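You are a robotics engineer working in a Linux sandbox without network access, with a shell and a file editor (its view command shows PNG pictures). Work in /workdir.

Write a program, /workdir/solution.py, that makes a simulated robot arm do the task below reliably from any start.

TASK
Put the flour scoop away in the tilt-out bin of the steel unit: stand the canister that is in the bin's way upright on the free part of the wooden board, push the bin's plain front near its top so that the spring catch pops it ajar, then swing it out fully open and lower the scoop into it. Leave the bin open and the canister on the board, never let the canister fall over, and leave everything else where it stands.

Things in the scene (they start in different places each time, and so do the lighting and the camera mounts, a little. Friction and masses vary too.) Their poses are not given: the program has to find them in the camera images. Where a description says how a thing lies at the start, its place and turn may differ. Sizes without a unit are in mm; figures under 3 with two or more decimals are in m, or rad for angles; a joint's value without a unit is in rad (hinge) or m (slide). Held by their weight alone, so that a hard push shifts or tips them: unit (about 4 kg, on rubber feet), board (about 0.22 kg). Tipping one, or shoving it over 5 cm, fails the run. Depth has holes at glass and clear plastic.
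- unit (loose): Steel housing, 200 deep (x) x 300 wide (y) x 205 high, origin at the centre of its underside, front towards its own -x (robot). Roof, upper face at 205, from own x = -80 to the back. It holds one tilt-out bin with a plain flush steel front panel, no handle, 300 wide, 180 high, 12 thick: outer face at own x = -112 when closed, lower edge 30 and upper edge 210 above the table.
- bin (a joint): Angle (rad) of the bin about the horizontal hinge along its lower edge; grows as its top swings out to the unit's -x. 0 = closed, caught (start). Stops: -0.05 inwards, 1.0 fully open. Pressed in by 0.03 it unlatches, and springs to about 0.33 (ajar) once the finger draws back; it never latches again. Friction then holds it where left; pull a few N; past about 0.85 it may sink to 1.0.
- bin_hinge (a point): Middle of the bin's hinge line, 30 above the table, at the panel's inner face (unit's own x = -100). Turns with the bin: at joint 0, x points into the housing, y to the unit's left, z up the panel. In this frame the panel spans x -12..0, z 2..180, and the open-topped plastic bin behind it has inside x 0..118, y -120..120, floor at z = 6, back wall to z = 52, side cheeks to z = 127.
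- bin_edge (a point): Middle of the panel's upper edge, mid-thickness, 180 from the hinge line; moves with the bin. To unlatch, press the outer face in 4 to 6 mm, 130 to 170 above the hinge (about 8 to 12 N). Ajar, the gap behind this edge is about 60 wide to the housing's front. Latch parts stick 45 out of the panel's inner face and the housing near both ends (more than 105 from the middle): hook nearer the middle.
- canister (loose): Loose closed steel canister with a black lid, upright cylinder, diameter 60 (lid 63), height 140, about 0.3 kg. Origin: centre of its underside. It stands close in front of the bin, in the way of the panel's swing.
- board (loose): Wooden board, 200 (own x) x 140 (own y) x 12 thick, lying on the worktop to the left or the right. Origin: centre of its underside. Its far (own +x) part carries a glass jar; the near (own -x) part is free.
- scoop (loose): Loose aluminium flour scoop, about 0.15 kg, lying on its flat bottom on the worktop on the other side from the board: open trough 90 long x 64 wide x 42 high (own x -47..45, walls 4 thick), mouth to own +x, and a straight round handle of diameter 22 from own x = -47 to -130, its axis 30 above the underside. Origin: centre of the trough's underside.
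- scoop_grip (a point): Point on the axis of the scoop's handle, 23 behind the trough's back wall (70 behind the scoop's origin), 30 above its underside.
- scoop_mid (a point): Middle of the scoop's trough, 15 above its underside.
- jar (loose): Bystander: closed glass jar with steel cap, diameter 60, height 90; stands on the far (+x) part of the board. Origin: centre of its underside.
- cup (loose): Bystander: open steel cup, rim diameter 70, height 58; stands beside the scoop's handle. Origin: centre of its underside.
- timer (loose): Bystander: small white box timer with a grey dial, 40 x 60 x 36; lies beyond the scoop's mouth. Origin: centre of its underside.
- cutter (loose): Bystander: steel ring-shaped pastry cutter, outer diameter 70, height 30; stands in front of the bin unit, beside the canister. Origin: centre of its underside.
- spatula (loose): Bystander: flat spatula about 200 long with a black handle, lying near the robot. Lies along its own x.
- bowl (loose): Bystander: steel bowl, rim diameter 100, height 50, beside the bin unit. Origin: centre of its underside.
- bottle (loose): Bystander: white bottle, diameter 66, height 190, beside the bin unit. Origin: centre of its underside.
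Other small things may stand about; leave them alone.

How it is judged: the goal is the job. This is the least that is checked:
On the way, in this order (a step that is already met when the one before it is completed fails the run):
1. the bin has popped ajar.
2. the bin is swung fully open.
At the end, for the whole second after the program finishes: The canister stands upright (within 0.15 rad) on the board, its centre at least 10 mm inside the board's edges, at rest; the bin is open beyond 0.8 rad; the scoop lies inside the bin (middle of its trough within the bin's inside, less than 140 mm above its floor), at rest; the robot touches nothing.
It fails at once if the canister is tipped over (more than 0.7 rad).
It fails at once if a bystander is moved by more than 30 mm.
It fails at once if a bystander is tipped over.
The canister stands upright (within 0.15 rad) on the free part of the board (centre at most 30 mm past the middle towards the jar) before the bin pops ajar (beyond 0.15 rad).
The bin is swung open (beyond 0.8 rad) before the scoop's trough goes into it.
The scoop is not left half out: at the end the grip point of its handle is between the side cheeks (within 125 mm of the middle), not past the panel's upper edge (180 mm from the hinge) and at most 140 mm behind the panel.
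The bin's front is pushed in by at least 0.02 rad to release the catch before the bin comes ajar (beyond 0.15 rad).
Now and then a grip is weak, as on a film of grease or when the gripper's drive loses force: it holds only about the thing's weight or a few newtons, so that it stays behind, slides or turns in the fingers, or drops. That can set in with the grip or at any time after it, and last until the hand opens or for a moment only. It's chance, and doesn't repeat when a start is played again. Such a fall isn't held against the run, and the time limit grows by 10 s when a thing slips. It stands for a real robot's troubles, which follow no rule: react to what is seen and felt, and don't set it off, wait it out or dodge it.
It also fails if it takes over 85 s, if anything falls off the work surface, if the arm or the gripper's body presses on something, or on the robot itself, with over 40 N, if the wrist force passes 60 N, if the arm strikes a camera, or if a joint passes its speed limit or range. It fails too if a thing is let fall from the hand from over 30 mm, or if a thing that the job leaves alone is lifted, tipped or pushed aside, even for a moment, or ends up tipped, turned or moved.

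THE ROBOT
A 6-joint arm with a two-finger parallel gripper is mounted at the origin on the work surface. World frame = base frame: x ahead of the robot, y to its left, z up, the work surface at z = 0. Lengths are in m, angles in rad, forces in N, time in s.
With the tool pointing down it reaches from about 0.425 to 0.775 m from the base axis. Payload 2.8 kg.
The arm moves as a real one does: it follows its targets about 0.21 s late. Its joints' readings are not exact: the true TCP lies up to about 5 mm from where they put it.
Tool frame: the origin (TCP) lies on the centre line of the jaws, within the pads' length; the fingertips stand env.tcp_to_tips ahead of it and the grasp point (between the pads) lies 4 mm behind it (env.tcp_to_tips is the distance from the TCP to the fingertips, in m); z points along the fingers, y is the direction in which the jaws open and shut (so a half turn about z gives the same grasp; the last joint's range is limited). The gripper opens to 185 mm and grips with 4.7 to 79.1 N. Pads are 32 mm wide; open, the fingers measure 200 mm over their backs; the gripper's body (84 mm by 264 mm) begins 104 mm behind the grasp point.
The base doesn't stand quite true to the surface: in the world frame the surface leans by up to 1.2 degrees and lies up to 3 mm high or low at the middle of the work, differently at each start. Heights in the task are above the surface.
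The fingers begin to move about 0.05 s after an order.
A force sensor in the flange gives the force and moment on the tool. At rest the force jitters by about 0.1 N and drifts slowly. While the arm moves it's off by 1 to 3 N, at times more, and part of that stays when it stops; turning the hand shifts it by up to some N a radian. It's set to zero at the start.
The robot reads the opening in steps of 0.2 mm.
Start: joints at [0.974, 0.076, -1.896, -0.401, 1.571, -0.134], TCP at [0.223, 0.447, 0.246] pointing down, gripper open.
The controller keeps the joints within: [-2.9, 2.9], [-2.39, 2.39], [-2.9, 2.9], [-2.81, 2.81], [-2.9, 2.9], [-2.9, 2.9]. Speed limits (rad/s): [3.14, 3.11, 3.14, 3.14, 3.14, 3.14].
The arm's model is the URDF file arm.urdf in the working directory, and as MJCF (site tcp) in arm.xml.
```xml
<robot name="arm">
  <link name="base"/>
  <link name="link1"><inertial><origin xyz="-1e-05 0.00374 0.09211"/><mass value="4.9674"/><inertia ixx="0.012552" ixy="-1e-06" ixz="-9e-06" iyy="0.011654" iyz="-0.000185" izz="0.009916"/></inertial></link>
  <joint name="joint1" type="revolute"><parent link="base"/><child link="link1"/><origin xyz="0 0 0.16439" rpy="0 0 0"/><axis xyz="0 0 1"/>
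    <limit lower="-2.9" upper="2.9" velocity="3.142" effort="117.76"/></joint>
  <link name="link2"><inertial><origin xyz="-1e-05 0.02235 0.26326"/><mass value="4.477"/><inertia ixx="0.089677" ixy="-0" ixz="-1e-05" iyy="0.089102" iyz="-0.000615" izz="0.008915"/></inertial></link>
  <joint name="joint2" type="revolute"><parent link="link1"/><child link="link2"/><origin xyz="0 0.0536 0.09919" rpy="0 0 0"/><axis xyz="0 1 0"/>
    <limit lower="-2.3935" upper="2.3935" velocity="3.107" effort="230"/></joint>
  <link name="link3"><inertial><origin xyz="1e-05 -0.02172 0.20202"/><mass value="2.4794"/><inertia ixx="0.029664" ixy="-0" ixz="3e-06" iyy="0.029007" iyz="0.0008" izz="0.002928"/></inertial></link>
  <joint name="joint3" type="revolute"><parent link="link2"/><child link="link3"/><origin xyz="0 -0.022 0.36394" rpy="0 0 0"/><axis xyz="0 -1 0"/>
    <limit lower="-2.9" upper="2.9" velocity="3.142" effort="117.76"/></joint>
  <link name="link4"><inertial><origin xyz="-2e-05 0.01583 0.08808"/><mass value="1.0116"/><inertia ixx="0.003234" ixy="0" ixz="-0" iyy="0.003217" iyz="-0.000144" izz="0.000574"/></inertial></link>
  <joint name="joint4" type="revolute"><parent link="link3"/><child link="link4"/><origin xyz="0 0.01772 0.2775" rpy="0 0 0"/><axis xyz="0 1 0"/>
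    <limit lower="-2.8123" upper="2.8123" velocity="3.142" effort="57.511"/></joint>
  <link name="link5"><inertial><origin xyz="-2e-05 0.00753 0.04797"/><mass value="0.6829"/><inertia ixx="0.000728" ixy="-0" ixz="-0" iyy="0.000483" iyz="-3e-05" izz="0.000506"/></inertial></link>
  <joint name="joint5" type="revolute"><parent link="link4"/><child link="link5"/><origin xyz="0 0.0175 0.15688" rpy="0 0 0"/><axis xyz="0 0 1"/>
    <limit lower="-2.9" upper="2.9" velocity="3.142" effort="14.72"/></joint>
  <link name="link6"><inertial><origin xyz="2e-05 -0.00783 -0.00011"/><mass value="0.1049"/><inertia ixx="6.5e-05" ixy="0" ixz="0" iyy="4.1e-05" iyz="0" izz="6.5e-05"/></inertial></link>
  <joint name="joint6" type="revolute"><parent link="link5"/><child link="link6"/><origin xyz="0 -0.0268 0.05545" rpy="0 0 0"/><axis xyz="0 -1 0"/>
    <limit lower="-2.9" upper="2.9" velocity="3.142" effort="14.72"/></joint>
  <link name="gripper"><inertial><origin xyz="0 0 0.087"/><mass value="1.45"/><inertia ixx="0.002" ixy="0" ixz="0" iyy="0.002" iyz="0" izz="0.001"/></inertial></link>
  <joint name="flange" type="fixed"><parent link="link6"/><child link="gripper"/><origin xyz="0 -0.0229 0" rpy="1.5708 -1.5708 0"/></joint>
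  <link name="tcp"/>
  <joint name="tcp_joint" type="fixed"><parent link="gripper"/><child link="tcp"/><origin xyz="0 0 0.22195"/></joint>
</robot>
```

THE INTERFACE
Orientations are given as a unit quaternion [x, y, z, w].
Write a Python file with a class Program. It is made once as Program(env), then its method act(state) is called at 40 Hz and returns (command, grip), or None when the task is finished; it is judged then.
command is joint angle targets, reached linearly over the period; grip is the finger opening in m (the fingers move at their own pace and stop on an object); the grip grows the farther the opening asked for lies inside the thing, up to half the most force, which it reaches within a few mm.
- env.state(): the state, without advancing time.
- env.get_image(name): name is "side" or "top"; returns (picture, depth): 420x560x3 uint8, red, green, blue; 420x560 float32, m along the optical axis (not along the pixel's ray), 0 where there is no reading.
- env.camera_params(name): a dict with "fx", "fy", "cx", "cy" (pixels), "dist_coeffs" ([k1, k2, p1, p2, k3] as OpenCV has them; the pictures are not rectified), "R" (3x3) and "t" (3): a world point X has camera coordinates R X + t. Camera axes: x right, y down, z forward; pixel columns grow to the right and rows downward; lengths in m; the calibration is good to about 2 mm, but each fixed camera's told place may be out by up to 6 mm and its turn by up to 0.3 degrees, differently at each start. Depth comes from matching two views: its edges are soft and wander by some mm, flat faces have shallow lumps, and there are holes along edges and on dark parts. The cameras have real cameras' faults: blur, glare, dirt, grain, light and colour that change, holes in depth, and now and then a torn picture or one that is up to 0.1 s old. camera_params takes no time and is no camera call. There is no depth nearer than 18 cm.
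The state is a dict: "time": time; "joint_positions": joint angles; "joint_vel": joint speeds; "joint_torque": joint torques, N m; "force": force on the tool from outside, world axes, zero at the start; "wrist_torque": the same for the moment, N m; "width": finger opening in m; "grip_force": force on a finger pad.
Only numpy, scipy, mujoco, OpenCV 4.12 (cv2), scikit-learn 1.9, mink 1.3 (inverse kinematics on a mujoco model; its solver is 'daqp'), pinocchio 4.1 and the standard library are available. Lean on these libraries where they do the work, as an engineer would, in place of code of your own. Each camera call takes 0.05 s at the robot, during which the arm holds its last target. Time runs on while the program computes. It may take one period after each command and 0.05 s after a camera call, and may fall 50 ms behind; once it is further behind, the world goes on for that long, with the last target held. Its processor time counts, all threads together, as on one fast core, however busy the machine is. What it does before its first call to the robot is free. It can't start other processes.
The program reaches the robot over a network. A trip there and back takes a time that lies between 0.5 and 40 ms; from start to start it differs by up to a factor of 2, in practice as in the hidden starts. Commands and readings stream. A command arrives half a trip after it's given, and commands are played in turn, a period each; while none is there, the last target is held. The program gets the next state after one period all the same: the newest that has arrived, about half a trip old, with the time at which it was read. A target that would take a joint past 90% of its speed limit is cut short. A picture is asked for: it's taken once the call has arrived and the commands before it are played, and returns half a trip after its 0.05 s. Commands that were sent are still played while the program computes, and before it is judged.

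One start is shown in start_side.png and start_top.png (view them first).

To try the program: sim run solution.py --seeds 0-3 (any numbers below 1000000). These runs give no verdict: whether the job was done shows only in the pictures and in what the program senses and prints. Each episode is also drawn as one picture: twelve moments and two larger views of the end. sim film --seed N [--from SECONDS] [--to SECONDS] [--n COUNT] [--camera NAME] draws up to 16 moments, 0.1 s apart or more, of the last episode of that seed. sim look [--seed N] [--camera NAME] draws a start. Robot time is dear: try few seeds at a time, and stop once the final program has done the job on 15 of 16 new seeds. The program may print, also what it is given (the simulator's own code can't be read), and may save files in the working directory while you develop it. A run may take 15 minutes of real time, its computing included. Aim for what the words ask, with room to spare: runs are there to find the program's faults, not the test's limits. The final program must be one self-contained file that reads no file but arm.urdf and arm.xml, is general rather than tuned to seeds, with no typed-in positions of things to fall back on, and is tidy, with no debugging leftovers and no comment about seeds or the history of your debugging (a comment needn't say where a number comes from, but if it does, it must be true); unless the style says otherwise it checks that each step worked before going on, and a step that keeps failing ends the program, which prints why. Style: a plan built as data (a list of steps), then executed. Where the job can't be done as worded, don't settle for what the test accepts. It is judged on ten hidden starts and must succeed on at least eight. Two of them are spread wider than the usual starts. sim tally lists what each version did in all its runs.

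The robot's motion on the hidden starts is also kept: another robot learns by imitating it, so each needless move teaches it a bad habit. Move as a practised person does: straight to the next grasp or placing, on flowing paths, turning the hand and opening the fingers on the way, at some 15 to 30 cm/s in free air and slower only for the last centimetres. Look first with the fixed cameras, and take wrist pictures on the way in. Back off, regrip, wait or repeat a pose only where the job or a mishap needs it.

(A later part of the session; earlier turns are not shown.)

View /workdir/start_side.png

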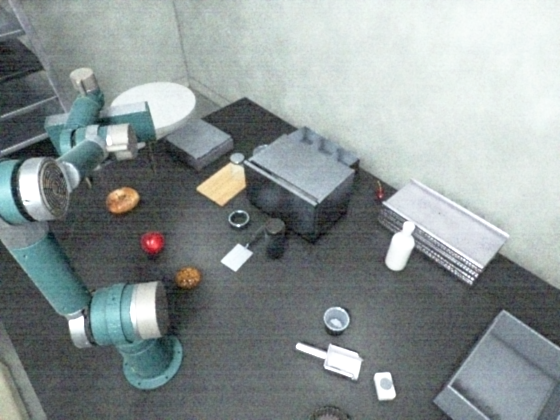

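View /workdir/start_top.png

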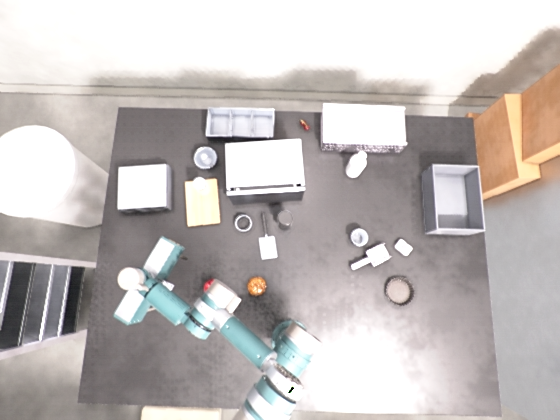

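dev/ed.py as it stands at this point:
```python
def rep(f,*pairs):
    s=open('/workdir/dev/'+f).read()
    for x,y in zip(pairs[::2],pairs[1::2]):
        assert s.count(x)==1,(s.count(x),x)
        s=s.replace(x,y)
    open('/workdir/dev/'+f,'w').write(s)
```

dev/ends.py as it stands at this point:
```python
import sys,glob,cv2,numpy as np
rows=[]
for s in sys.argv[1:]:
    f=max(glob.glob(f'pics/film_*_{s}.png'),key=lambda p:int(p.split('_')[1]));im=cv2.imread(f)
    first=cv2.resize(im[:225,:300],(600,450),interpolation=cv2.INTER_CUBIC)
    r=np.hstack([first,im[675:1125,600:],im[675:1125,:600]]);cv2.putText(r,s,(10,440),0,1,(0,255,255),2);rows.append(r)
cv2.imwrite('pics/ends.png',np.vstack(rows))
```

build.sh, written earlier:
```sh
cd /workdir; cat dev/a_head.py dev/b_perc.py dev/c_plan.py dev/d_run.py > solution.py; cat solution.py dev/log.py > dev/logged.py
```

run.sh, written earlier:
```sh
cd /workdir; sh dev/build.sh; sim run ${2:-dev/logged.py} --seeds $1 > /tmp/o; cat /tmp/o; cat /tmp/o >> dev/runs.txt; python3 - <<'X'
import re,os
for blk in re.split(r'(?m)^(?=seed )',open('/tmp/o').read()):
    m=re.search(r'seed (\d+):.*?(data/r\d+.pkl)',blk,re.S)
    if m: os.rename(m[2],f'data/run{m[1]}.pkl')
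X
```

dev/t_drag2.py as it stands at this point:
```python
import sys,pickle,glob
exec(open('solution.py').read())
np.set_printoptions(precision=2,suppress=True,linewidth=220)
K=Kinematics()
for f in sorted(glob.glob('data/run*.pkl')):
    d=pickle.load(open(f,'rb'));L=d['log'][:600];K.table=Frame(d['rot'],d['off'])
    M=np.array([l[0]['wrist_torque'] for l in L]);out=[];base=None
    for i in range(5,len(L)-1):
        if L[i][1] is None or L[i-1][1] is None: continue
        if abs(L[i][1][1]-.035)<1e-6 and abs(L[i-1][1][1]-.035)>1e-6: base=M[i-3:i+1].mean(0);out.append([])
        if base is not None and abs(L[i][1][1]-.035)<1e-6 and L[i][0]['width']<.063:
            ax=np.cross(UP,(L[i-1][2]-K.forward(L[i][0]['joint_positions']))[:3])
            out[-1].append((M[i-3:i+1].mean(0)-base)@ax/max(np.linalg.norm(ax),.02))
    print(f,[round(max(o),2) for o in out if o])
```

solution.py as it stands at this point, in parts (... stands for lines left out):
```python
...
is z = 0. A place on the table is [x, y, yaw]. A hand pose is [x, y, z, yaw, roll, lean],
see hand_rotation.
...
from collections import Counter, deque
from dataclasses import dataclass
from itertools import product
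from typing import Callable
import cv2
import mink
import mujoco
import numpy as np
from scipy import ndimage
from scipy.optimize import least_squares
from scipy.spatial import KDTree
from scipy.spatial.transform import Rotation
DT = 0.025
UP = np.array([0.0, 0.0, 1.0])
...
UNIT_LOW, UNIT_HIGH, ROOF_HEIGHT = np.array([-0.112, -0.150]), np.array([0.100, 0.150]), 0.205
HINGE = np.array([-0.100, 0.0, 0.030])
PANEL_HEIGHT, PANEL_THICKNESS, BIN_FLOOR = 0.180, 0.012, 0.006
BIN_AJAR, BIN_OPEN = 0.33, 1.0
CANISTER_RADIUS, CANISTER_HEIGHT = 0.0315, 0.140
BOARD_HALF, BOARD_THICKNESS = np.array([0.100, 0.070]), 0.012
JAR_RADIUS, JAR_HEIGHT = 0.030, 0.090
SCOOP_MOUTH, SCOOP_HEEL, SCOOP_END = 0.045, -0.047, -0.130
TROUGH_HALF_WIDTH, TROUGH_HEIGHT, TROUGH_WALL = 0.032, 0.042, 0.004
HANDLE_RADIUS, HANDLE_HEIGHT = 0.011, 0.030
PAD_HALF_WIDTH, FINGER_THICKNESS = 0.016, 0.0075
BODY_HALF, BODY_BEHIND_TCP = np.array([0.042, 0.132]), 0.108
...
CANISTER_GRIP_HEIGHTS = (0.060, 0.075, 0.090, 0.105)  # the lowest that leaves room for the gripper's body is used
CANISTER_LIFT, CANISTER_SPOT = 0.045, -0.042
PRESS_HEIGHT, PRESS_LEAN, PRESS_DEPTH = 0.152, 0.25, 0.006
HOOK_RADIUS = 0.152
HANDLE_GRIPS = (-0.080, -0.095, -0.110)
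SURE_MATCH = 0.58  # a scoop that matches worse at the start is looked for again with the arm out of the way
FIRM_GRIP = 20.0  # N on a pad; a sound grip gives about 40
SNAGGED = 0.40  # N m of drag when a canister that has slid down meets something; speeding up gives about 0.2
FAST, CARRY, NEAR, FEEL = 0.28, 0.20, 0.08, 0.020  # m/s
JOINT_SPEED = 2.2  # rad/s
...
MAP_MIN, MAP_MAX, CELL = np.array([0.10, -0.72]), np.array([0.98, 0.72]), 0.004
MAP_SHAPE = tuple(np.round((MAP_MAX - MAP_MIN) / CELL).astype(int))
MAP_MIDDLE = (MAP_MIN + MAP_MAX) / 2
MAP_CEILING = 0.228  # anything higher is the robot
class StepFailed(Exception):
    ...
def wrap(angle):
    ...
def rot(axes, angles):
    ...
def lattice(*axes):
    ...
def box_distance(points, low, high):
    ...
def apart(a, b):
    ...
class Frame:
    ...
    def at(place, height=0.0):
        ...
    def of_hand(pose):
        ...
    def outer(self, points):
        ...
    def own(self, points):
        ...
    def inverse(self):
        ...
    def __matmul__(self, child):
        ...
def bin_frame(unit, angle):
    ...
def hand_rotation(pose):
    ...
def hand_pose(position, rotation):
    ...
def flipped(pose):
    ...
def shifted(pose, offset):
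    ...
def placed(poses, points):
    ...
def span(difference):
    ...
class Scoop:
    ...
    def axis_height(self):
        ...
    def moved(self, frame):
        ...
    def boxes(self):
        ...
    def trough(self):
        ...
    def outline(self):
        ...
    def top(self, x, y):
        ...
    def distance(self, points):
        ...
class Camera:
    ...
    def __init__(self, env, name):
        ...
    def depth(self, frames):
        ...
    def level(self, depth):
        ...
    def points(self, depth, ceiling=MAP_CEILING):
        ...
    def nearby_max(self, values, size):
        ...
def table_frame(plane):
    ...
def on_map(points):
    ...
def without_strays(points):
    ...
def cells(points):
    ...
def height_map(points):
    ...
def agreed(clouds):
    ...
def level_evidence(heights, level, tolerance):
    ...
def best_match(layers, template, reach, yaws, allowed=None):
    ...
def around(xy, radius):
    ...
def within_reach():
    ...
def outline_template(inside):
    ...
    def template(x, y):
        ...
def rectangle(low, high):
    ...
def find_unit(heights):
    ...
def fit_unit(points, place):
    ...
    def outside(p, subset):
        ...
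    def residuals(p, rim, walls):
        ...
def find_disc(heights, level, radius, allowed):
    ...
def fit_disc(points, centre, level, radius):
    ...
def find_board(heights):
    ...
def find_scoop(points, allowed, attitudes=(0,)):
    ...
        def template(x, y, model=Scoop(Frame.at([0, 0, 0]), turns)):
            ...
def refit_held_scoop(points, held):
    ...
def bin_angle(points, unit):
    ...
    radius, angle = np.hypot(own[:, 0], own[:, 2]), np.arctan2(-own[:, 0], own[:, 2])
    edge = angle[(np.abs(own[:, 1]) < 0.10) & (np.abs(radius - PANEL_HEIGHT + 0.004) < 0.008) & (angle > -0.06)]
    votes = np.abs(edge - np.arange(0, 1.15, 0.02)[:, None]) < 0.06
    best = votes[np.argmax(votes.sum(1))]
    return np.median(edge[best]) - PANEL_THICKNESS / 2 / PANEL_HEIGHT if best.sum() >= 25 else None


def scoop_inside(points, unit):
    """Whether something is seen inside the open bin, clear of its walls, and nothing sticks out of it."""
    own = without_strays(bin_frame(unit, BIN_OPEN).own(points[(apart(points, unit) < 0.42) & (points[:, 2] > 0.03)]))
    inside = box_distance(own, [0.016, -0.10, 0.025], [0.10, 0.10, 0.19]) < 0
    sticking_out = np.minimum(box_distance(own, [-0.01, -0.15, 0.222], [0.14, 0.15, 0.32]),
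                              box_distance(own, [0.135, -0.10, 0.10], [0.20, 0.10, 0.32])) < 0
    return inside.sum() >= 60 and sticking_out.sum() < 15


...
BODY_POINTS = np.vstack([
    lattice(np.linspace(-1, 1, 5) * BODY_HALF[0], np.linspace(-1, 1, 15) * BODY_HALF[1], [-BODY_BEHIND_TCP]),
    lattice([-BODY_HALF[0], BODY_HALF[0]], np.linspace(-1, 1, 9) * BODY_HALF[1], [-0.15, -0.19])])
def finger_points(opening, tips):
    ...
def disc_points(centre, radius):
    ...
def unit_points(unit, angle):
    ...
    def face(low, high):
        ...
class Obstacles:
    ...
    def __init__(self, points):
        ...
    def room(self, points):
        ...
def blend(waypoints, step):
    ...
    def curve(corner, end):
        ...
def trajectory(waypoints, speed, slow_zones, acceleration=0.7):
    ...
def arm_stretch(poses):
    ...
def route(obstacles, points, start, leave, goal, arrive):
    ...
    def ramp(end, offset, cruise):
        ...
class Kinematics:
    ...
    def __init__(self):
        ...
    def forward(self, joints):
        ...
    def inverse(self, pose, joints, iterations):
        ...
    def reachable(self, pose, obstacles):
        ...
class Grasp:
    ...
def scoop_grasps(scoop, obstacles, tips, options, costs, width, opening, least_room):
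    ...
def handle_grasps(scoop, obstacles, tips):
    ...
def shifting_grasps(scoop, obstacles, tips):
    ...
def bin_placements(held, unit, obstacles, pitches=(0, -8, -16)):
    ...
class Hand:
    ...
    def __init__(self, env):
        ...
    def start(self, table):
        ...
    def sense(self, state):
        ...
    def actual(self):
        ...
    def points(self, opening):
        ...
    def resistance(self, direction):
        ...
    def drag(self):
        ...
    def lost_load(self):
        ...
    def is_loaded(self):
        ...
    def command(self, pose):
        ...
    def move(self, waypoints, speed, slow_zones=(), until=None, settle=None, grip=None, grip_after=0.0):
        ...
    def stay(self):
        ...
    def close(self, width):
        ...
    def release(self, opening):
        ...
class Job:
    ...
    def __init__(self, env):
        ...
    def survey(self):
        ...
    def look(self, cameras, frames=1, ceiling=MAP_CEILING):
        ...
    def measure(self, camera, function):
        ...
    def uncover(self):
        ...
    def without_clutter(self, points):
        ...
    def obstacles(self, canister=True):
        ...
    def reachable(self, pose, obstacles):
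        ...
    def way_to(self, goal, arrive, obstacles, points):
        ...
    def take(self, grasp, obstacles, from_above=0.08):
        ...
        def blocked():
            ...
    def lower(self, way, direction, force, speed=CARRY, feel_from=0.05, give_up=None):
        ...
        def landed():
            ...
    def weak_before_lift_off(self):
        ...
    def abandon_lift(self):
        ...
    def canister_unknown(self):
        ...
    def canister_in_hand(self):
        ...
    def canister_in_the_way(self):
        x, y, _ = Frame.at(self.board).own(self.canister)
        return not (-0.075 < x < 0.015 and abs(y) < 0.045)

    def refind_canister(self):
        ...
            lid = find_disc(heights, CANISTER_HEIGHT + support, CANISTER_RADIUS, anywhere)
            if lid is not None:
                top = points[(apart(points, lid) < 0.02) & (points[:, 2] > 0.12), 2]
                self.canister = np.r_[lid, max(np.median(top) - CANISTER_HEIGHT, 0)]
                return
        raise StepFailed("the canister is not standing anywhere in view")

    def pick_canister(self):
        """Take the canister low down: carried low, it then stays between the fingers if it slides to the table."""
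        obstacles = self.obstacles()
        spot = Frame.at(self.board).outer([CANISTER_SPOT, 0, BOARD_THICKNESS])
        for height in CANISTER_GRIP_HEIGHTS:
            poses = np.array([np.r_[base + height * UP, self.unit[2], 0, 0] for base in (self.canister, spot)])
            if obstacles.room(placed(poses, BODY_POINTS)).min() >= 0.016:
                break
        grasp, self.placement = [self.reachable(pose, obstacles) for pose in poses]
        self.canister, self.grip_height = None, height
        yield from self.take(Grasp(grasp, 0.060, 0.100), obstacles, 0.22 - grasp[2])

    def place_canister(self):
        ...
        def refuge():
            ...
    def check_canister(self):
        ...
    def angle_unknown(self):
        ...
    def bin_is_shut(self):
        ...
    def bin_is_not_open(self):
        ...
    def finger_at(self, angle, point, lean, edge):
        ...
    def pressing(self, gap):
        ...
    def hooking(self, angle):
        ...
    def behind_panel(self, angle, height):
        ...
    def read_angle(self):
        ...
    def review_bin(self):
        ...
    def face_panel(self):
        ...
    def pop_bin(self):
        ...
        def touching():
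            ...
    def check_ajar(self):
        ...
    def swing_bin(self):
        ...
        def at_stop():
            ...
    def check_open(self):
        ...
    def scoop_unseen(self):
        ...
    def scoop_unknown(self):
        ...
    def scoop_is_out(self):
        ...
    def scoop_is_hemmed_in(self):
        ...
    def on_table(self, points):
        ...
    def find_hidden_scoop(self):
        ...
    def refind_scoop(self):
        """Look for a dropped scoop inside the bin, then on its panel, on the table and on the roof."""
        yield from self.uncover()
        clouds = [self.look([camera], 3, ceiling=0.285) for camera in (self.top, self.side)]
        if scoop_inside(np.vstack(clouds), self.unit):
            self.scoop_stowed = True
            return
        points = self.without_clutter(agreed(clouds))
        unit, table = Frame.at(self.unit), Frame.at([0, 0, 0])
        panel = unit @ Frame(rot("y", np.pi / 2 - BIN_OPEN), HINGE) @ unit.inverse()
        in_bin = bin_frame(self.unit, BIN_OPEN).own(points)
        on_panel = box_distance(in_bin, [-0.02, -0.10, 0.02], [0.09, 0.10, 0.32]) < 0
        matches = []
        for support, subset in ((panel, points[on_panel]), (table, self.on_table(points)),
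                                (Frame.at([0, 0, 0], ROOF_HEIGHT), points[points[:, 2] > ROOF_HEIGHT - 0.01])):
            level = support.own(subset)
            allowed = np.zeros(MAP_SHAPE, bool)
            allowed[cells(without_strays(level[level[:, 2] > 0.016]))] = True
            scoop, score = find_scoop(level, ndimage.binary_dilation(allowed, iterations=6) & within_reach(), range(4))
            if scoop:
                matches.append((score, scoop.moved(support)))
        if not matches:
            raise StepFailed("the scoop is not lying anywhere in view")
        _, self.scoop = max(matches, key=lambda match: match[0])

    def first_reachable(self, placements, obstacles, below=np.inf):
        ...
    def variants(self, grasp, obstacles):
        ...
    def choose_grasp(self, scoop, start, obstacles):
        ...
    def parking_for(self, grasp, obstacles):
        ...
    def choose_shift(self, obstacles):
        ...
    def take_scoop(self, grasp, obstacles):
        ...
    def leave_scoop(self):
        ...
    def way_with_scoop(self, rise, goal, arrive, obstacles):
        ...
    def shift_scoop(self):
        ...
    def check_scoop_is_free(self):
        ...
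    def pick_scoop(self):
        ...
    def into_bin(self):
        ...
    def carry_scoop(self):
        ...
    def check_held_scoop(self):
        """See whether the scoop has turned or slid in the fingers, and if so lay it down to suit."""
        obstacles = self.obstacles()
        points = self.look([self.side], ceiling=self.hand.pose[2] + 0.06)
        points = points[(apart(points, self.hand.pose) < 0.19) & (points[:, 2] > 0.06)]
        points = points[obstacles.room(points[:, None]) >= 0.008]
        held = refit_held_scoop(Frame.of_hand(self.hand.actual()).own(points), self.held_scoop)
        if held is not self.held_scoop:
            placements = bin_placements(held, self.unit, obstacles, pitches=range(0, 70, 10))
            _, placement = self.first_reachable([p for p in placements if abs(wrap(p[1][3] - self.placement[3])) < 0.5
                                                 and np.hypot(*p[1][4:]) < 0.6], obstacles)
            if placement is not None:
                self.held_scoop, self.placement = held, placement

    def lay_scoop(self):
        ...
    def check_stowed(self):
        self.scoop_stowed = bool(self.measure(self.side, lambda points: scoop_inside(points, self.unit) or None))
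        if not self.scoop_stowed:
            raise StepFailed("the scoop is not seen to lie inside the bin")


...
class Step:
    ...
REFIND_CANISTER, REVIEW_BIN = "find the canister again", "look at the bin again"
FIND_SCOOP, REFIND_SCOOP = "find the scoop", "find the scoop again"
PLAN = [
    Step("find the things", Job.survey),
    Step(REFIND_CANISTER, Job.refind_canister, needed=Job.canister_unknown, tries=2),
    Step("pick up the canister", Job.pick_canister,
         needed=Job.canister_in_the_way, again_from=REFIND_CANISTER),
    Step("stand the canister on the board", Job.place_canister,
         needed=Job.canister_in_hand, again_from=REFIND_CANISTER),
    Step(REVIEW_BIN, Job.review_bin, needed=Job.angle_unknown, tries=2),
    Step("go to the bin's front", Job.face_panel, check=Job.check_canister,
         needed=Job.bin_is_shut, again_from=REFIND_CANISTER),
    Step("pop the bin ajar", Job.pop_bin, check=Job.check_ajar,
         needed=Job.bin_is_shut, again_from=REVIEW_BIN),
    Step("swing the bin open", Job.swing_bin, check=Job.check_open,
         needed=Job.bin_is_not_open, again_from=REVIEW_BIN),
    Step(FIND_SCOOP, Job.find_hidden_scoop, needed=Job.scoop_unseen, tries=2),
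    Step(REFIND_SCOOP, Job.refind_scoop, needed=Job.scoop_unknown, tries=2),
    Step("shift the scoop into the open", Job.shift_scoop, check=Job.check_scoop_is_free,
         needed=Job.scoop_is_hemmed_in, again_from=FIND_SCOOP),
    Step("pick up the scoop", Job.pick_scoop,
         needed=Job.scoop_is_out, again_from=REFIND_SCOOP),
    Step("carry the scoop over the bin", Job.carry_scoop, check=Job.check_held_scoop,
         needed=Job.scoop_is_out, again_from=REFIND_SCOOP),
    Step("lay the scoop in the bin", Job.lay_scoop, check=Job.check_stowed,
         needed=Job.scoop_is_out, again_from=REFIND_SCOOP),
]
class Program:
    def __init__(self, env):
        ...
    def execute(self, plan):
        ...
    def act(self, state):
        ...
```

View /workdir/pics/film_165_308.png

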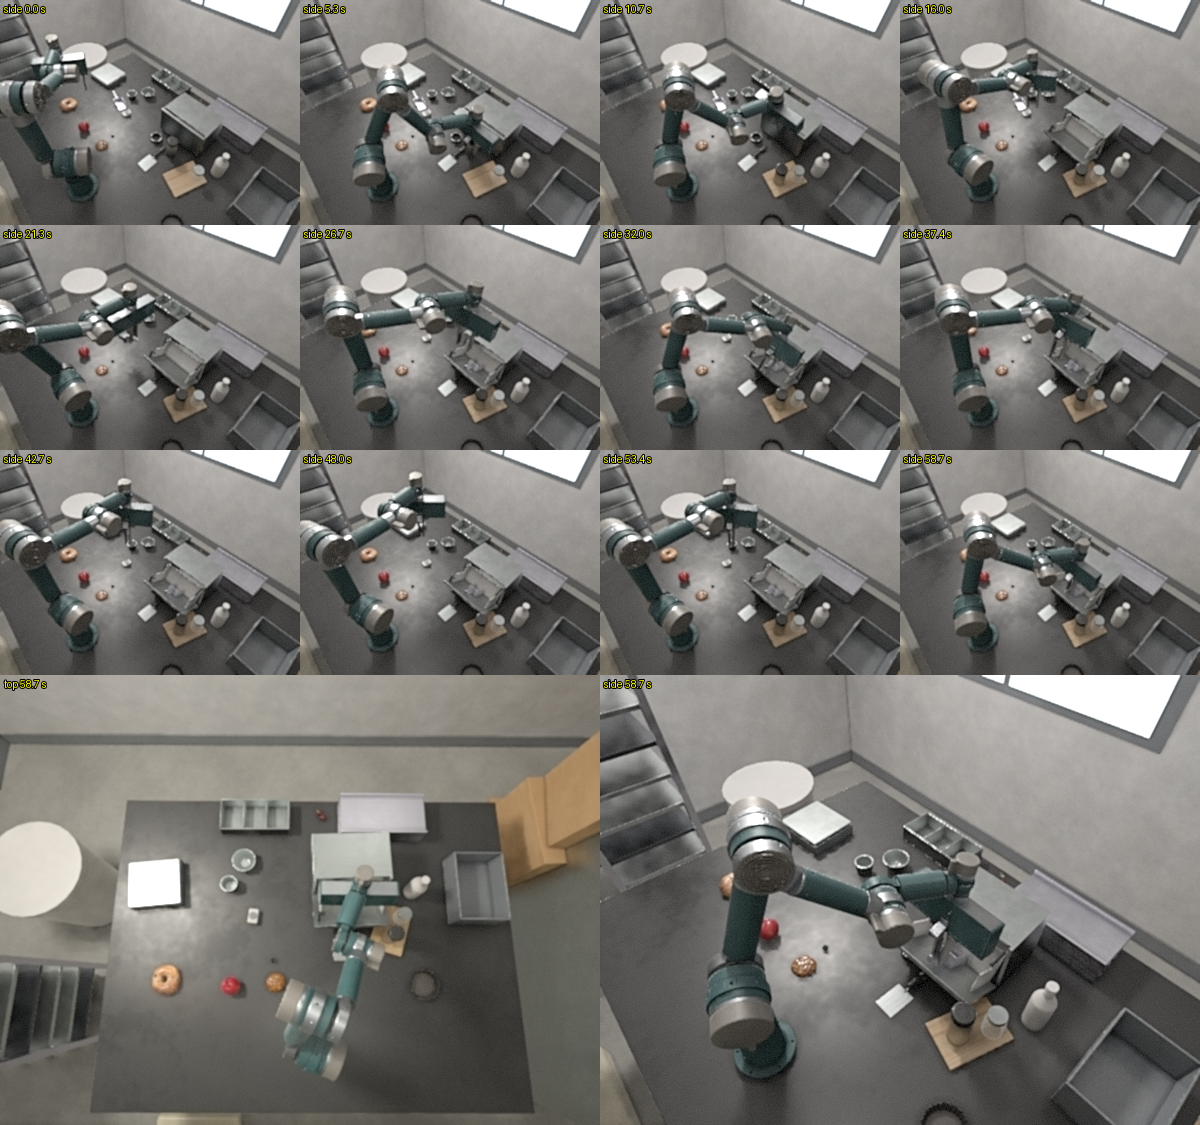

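```bash
cd /workdir && python3 - <<'X'
import sys,re;sys.path.insert(0,'dev')
from ed import rep
rep('d_run.py','''    def pick_canister(self):''','''    def canister_spot(self):
        """The middle of the board's free part, or as near it as is well clear of the open bin."""
        own = lattice(CANISTER_SPOT - np.linspace(0, 0.02, 3), np.linspace(-0.03, 0.03, 7), [BOARD_THICKNESS])
        spots = Frame.at(self.board).outer(own)
        front = bin_frame([0, 0, 0], BIN_OPEN).outer([-PANEL_THICKNESS, UNIT_LOW[1], PANEL_HEIGHT])
        gap = box_distance(Frame.at(self.unit).own(spots)[:, :2], front[:2], UNIT_HIGH) - CANISTER_RADIUS
        return spots[np.argmin(apart(own, (CANISTER_SPOT, 0)) + 10 * np.maximum(0.035 - gap, 0))]

    def pick_canister(self):''','''        obstacles = self.obstacles()
        spot = Frame.at(self.board).outer([CANISTER_SPOT, 0, BOARD_THICKNESS])
''','''        obstacles, spot = self.obstacles(), self.canister_spot()
''','(-0.075 < x < 0.015 and abs(y) < 0.045)','(-0.080 < x < 0.015 and abs(y) < 0.048)',
'scoop_inside(np.vstack(clouds), self.unit)','scoop_inside(np.vstack(clouds), self.unit, self.canister)',
'''        self.scoop_stowed = bool(self.measure(self.side, lambda points: scoop_inside(points, self.unit) or None))
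''','''        inside = self.measure(self.side, lambda points: scoop_inside(points, self.unit, self.canister) or None)
        self.scoop_stowed = bool(inside)
''')
rep('b_perc.py','def scoop_inside(points, unit):','def scoop_inside(points, unit, canister):',
'''    own = without_strays(bin_frame(unit, BIN_OPEN).own(points[(apart(points, unit) < 0.42) & (points[:, 2] > 0.03)]))
''','''    near = (apart(points, unit) < 0.42) & (points[:, 2] > 0.03) & (apart(points, canister) > CANISTER_RADIUS + 0.02)
    own = without_strays(bin_frame(unit, BIN_OPEN).own(points[near]))
''')
X
sh dev/build.sh; awk 'length>120' solution.py; sh dev/run.sh 308; python3 dev/ends.py 308
cat > dev/t_inside.py <<'X'
import sys,pickle,glob
exec(open('solution.py').read())
for f in sorted(glob.glob('data/run*.pkl')):
    d=pickle.load(open(f,'rb'));t,name,(im,dep)=d['imgs'][-1]
    c=Camera.__new__(Camera);c.origin,c.rays,c.used=d['cams'][name=='side']
    P=c.points(dep.ravel()[c.used]);own=without_strays(bin_frame(d['unit'],1.).own(P[(apart(P,d['unit'])<.42)&(P[:,2]>.03)]))
    ins=box_distance(own,[0.016,-0.10,0.025],[0.10,0.10,0.19])<0
    out=np.minimum(box_distance(own,[-0.01,-0.15,0.222],[0.14,0.15,0.32]),box_distance(own,[0.135,-0.10,0.10],[0.20,0.10,0.32]))<0
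    print(f,name,ins.sum(),out.sum())
X
python3 dev/t_inside.py
```

View /workdir/pics/ends.png

```bash
cd /workdir && export OMP_NUM_THREADS=1 OPENBLAS_NUM_THREADS=1; python3 dev/t_plan.py 116 308 $(seq 0 47) $(seq 200 247) > /tmp/d 2>&1; wc -l /tmp/d; grep -vE "^[0-9]+ 0.06 T2[0-4]" /tmp/d | cut -c1-180
```

```text
seed 308: ran (27.07 s, 0.42 s of it while the program computed)
  peaks (forces smoothed over 0.04 s; joint_speed as a share of its limit): {'wrist_N': 12.16, 'joint_speed': 0.34}
  printed:
    Done: the canister is on the board and the scoop lies in the open bin.
    data/r1799224522666447893.pkl
seed 308 drawn, picture: /workdir/pics/film_167_308.png
1 run
data/run0.pkl side 196 0
data/run1.pkl side 228 0
data/run11.pkl side 324 0
data/run116.pkl side 178 0
data/run14.pkl side 239 0
data/run2.pkl side 285 0
data/run212.pkl side 158 0
data/run216.pkl side 239 0
data/run22.pkl side 215 0
data/run24.pkl side 254 0
data/run245.pkl side 221 0
data/run3.pkl side 271 0
data/run308.pkl side 201 0
data/run39.pkl side 290 0
data/run42.pkl side 226 0
data/run5.pkl side 228 0
data/run7.pkl side 222 0
data/run9.pkl side 239 0
```

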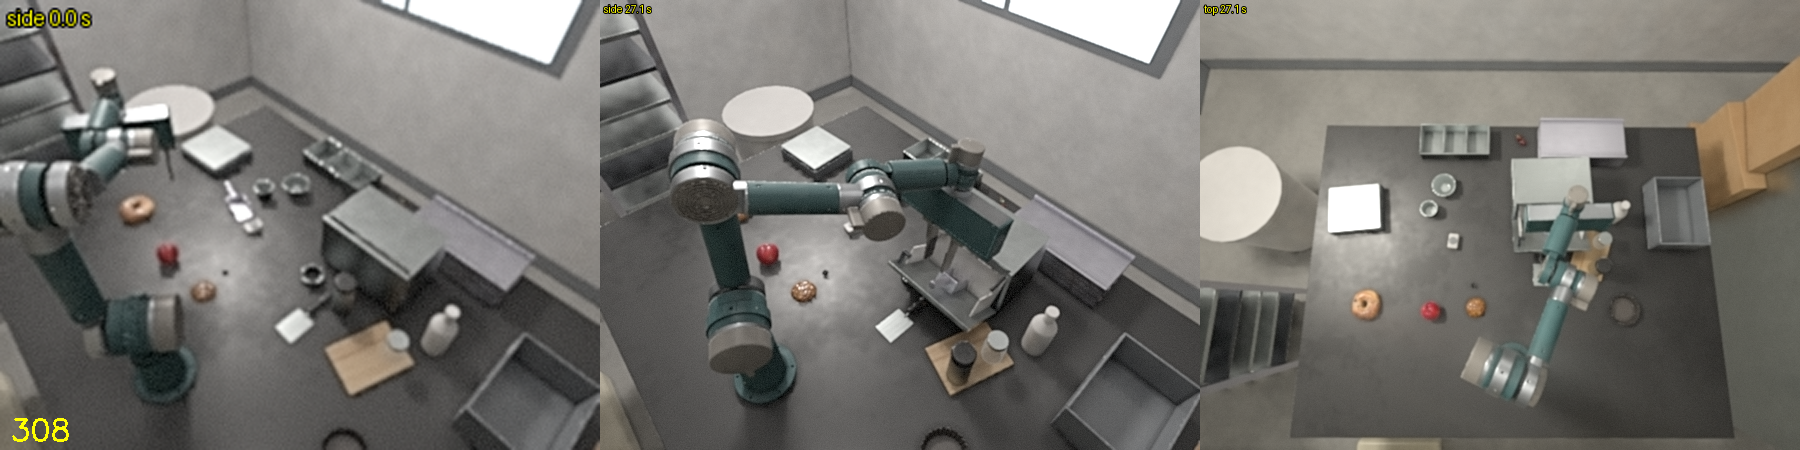

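```text
98 /tmp/d
116 0.09 T23.0 err0.0 v1.29 q3 -2.43 -1.17 q6 2.12 cpu [0.26 0.07 0.03] [ 0. 22.] 28/28/20:2w0.24 28/20/-4:3w0.14 4/28/8:4w0.21 -4/24/28:4w0.21 24/20/24:3w0.28
14 0.06 T27.1 err0.0 v1.35 q3 -2.32 -0.70 q6 2.52 cpu [0.25 0.12 0.04] [ 0. 22.] 28/20/20:2w0.25 28/20/-4:3w0.11 12/12/8:3w0.23 -4/20/12:3w0.25 12/28/24:3w0.11 16/16/24:3w0.28
20 0.06 T29.7 err0.0 v1.86 q3 -2.45 -1.15 q6 2.75 cpu [0.26 0.1  0.03] [ -0. -22.] 28/20/20:2w0.25 28/20/-4:3w0.11 12/16/8:4w0.21 -4/16/20:4w0.21 20/28/20:3w0.11 8/28/28:3w0.11 20/
34 0.06 T27.6 err3.6 v2.04 q3 -2.33 -0.72 q6 0.92 cpu [0.3  0.11 0.05] [ 0. 22.] 28/20/20:2w0.25 20/28/-4:3w0.13 12/12/8:3w0.23 -4/28/12:3w0.25 12/24/28:3w0.11 28/28/28:3w0.11 28/2
39 0.06 T29.2 err0.0 v1.92 q3 -2.45 -1.00 q6 2.46 cpu [0.31 0.15 0.05] [ 0. 22.] 28/20/20:2w0.24 8/20/-4:3w0.11 12/12/8:3w0.23 -4/20/20:4w0.25 20/28/20:3w0.11 28/28/28:3w0.11 20/20
42 0.06 T27.6 err0.0 v1.19 q3 -2.43 -1.59 q6 1.83 cpu [0.3  0.14 0.04] [ 0. 22.] 28/20/24:2w0.24 28/28/-4:3w0.13 12/12/8:4w0.21 -4/28/28:3w0.23 28/28/24:3w0.11 28/28/20:3w0.11 24/2
44 0.105 T22.3 err0.0 v1.51 q3 -2.47 -1.52 q6 2.22 cpu [0.32 0.05 0.04] [ 0. 22.] 28/28/20:2w0.26 28/24/-4:4w0.17 0/12/8:3w0.25 -4/20/24:3w0.21 24/24/24:3w0.28
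46 0.06 T28.8 err0.0 v1.83 q3 -2.60 -0.96 q6 2.58 cpu [0.31 0.1  0.05] [ 0. 12.] 28/20/24:2w0.25 28/28/-4:3w0.13 12/12/8:3w0.23 -4/20/28:4w0.18 16/20/28:4w0.11 28/99/24:3w0.11 28/2
213 0.105 T22.5 err0.0 v1.26 q3 -2.35 -1.50 q6 1.66 cpu [0.31 0.11 0.04] [ 0. 12.] 28/28/20:2w0.24 28/28/-4:4w0.17 4/24/4:3w0.25 -4/28/16:3w0.25 16/20/24:3w0.29
245 0.06 T28.3 err0.0 v1.29 q3 -2.27 -1.52 q6 1.58 cpu [0.31 0.14 0.1 ] [ 0. 22.] 28/20/20:2w0.25 28/20/-4:4w0.11 12/12/8:3w0.23 -4/20/12:4w0.18 -4/12/28:4w0.09 28/28/20:3w0.11 20/
```

```bash
cd /workdir && md5sum solution.py; sh dev/run.sh 400-403 solution.py; python3 dev/ends.py 400 401 402 403
```

View /workdir/pics/ends.png

```text
167390c9ceeb3c7163b2f08497b3e311  solution.py
seed 400: ran (25.44 s, 0.3 s of it while the program computed)
  peaks (forces smoothed over 0.04 s; joint_speed as a share of its limit): {'wrist_N': 11.78, 'joint_speed': 0.32}
  printed:
    Done: the canister is on the board and the scoop lies in the open bin.
seed 401: ran (26.02 s, 0.38 s of it while the program computed)
  peaks (forces smoothed over 0.04 s; joint_speed as a share of its limit): {'wrist_N': 12.21, 'joint_speed': 0.34}
  printed:
    Done: the canister is on the board and the scoop lies in the open bin.
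seed 402: ran (25.57 s, 0.31 s of it while the program computed)
  peaks (forces smoothed over 0.04 s; joint_speed as a share of its limit): {'wrist_N': 13.55, 'joint_speed': 0.39}
  printed:
    Done: the canister is on the board and the scoop lies in the open bin.
seed 403: ran (26.21 s, 0.38 s of it while the program computed)
  peaks (forces smoothed over 0.04 s; joint_speed as a share of its limit): {'wrist_N': 12.8, 'joint_speed': 0.39}
  printed:
    Done: the canister is on the board and the scoop lies in the open bin.
seed 400 drawn, picture: /workdir/pics/film_171_400.png
seed 401 drawn, picture: /workdir/pics/film_171_401.png
seed 402 drawn, picture: /workdir/pics/film_171_402.png
seed 403 drawn, picture: /workdir/pics/film_171_403.png
4 run
```

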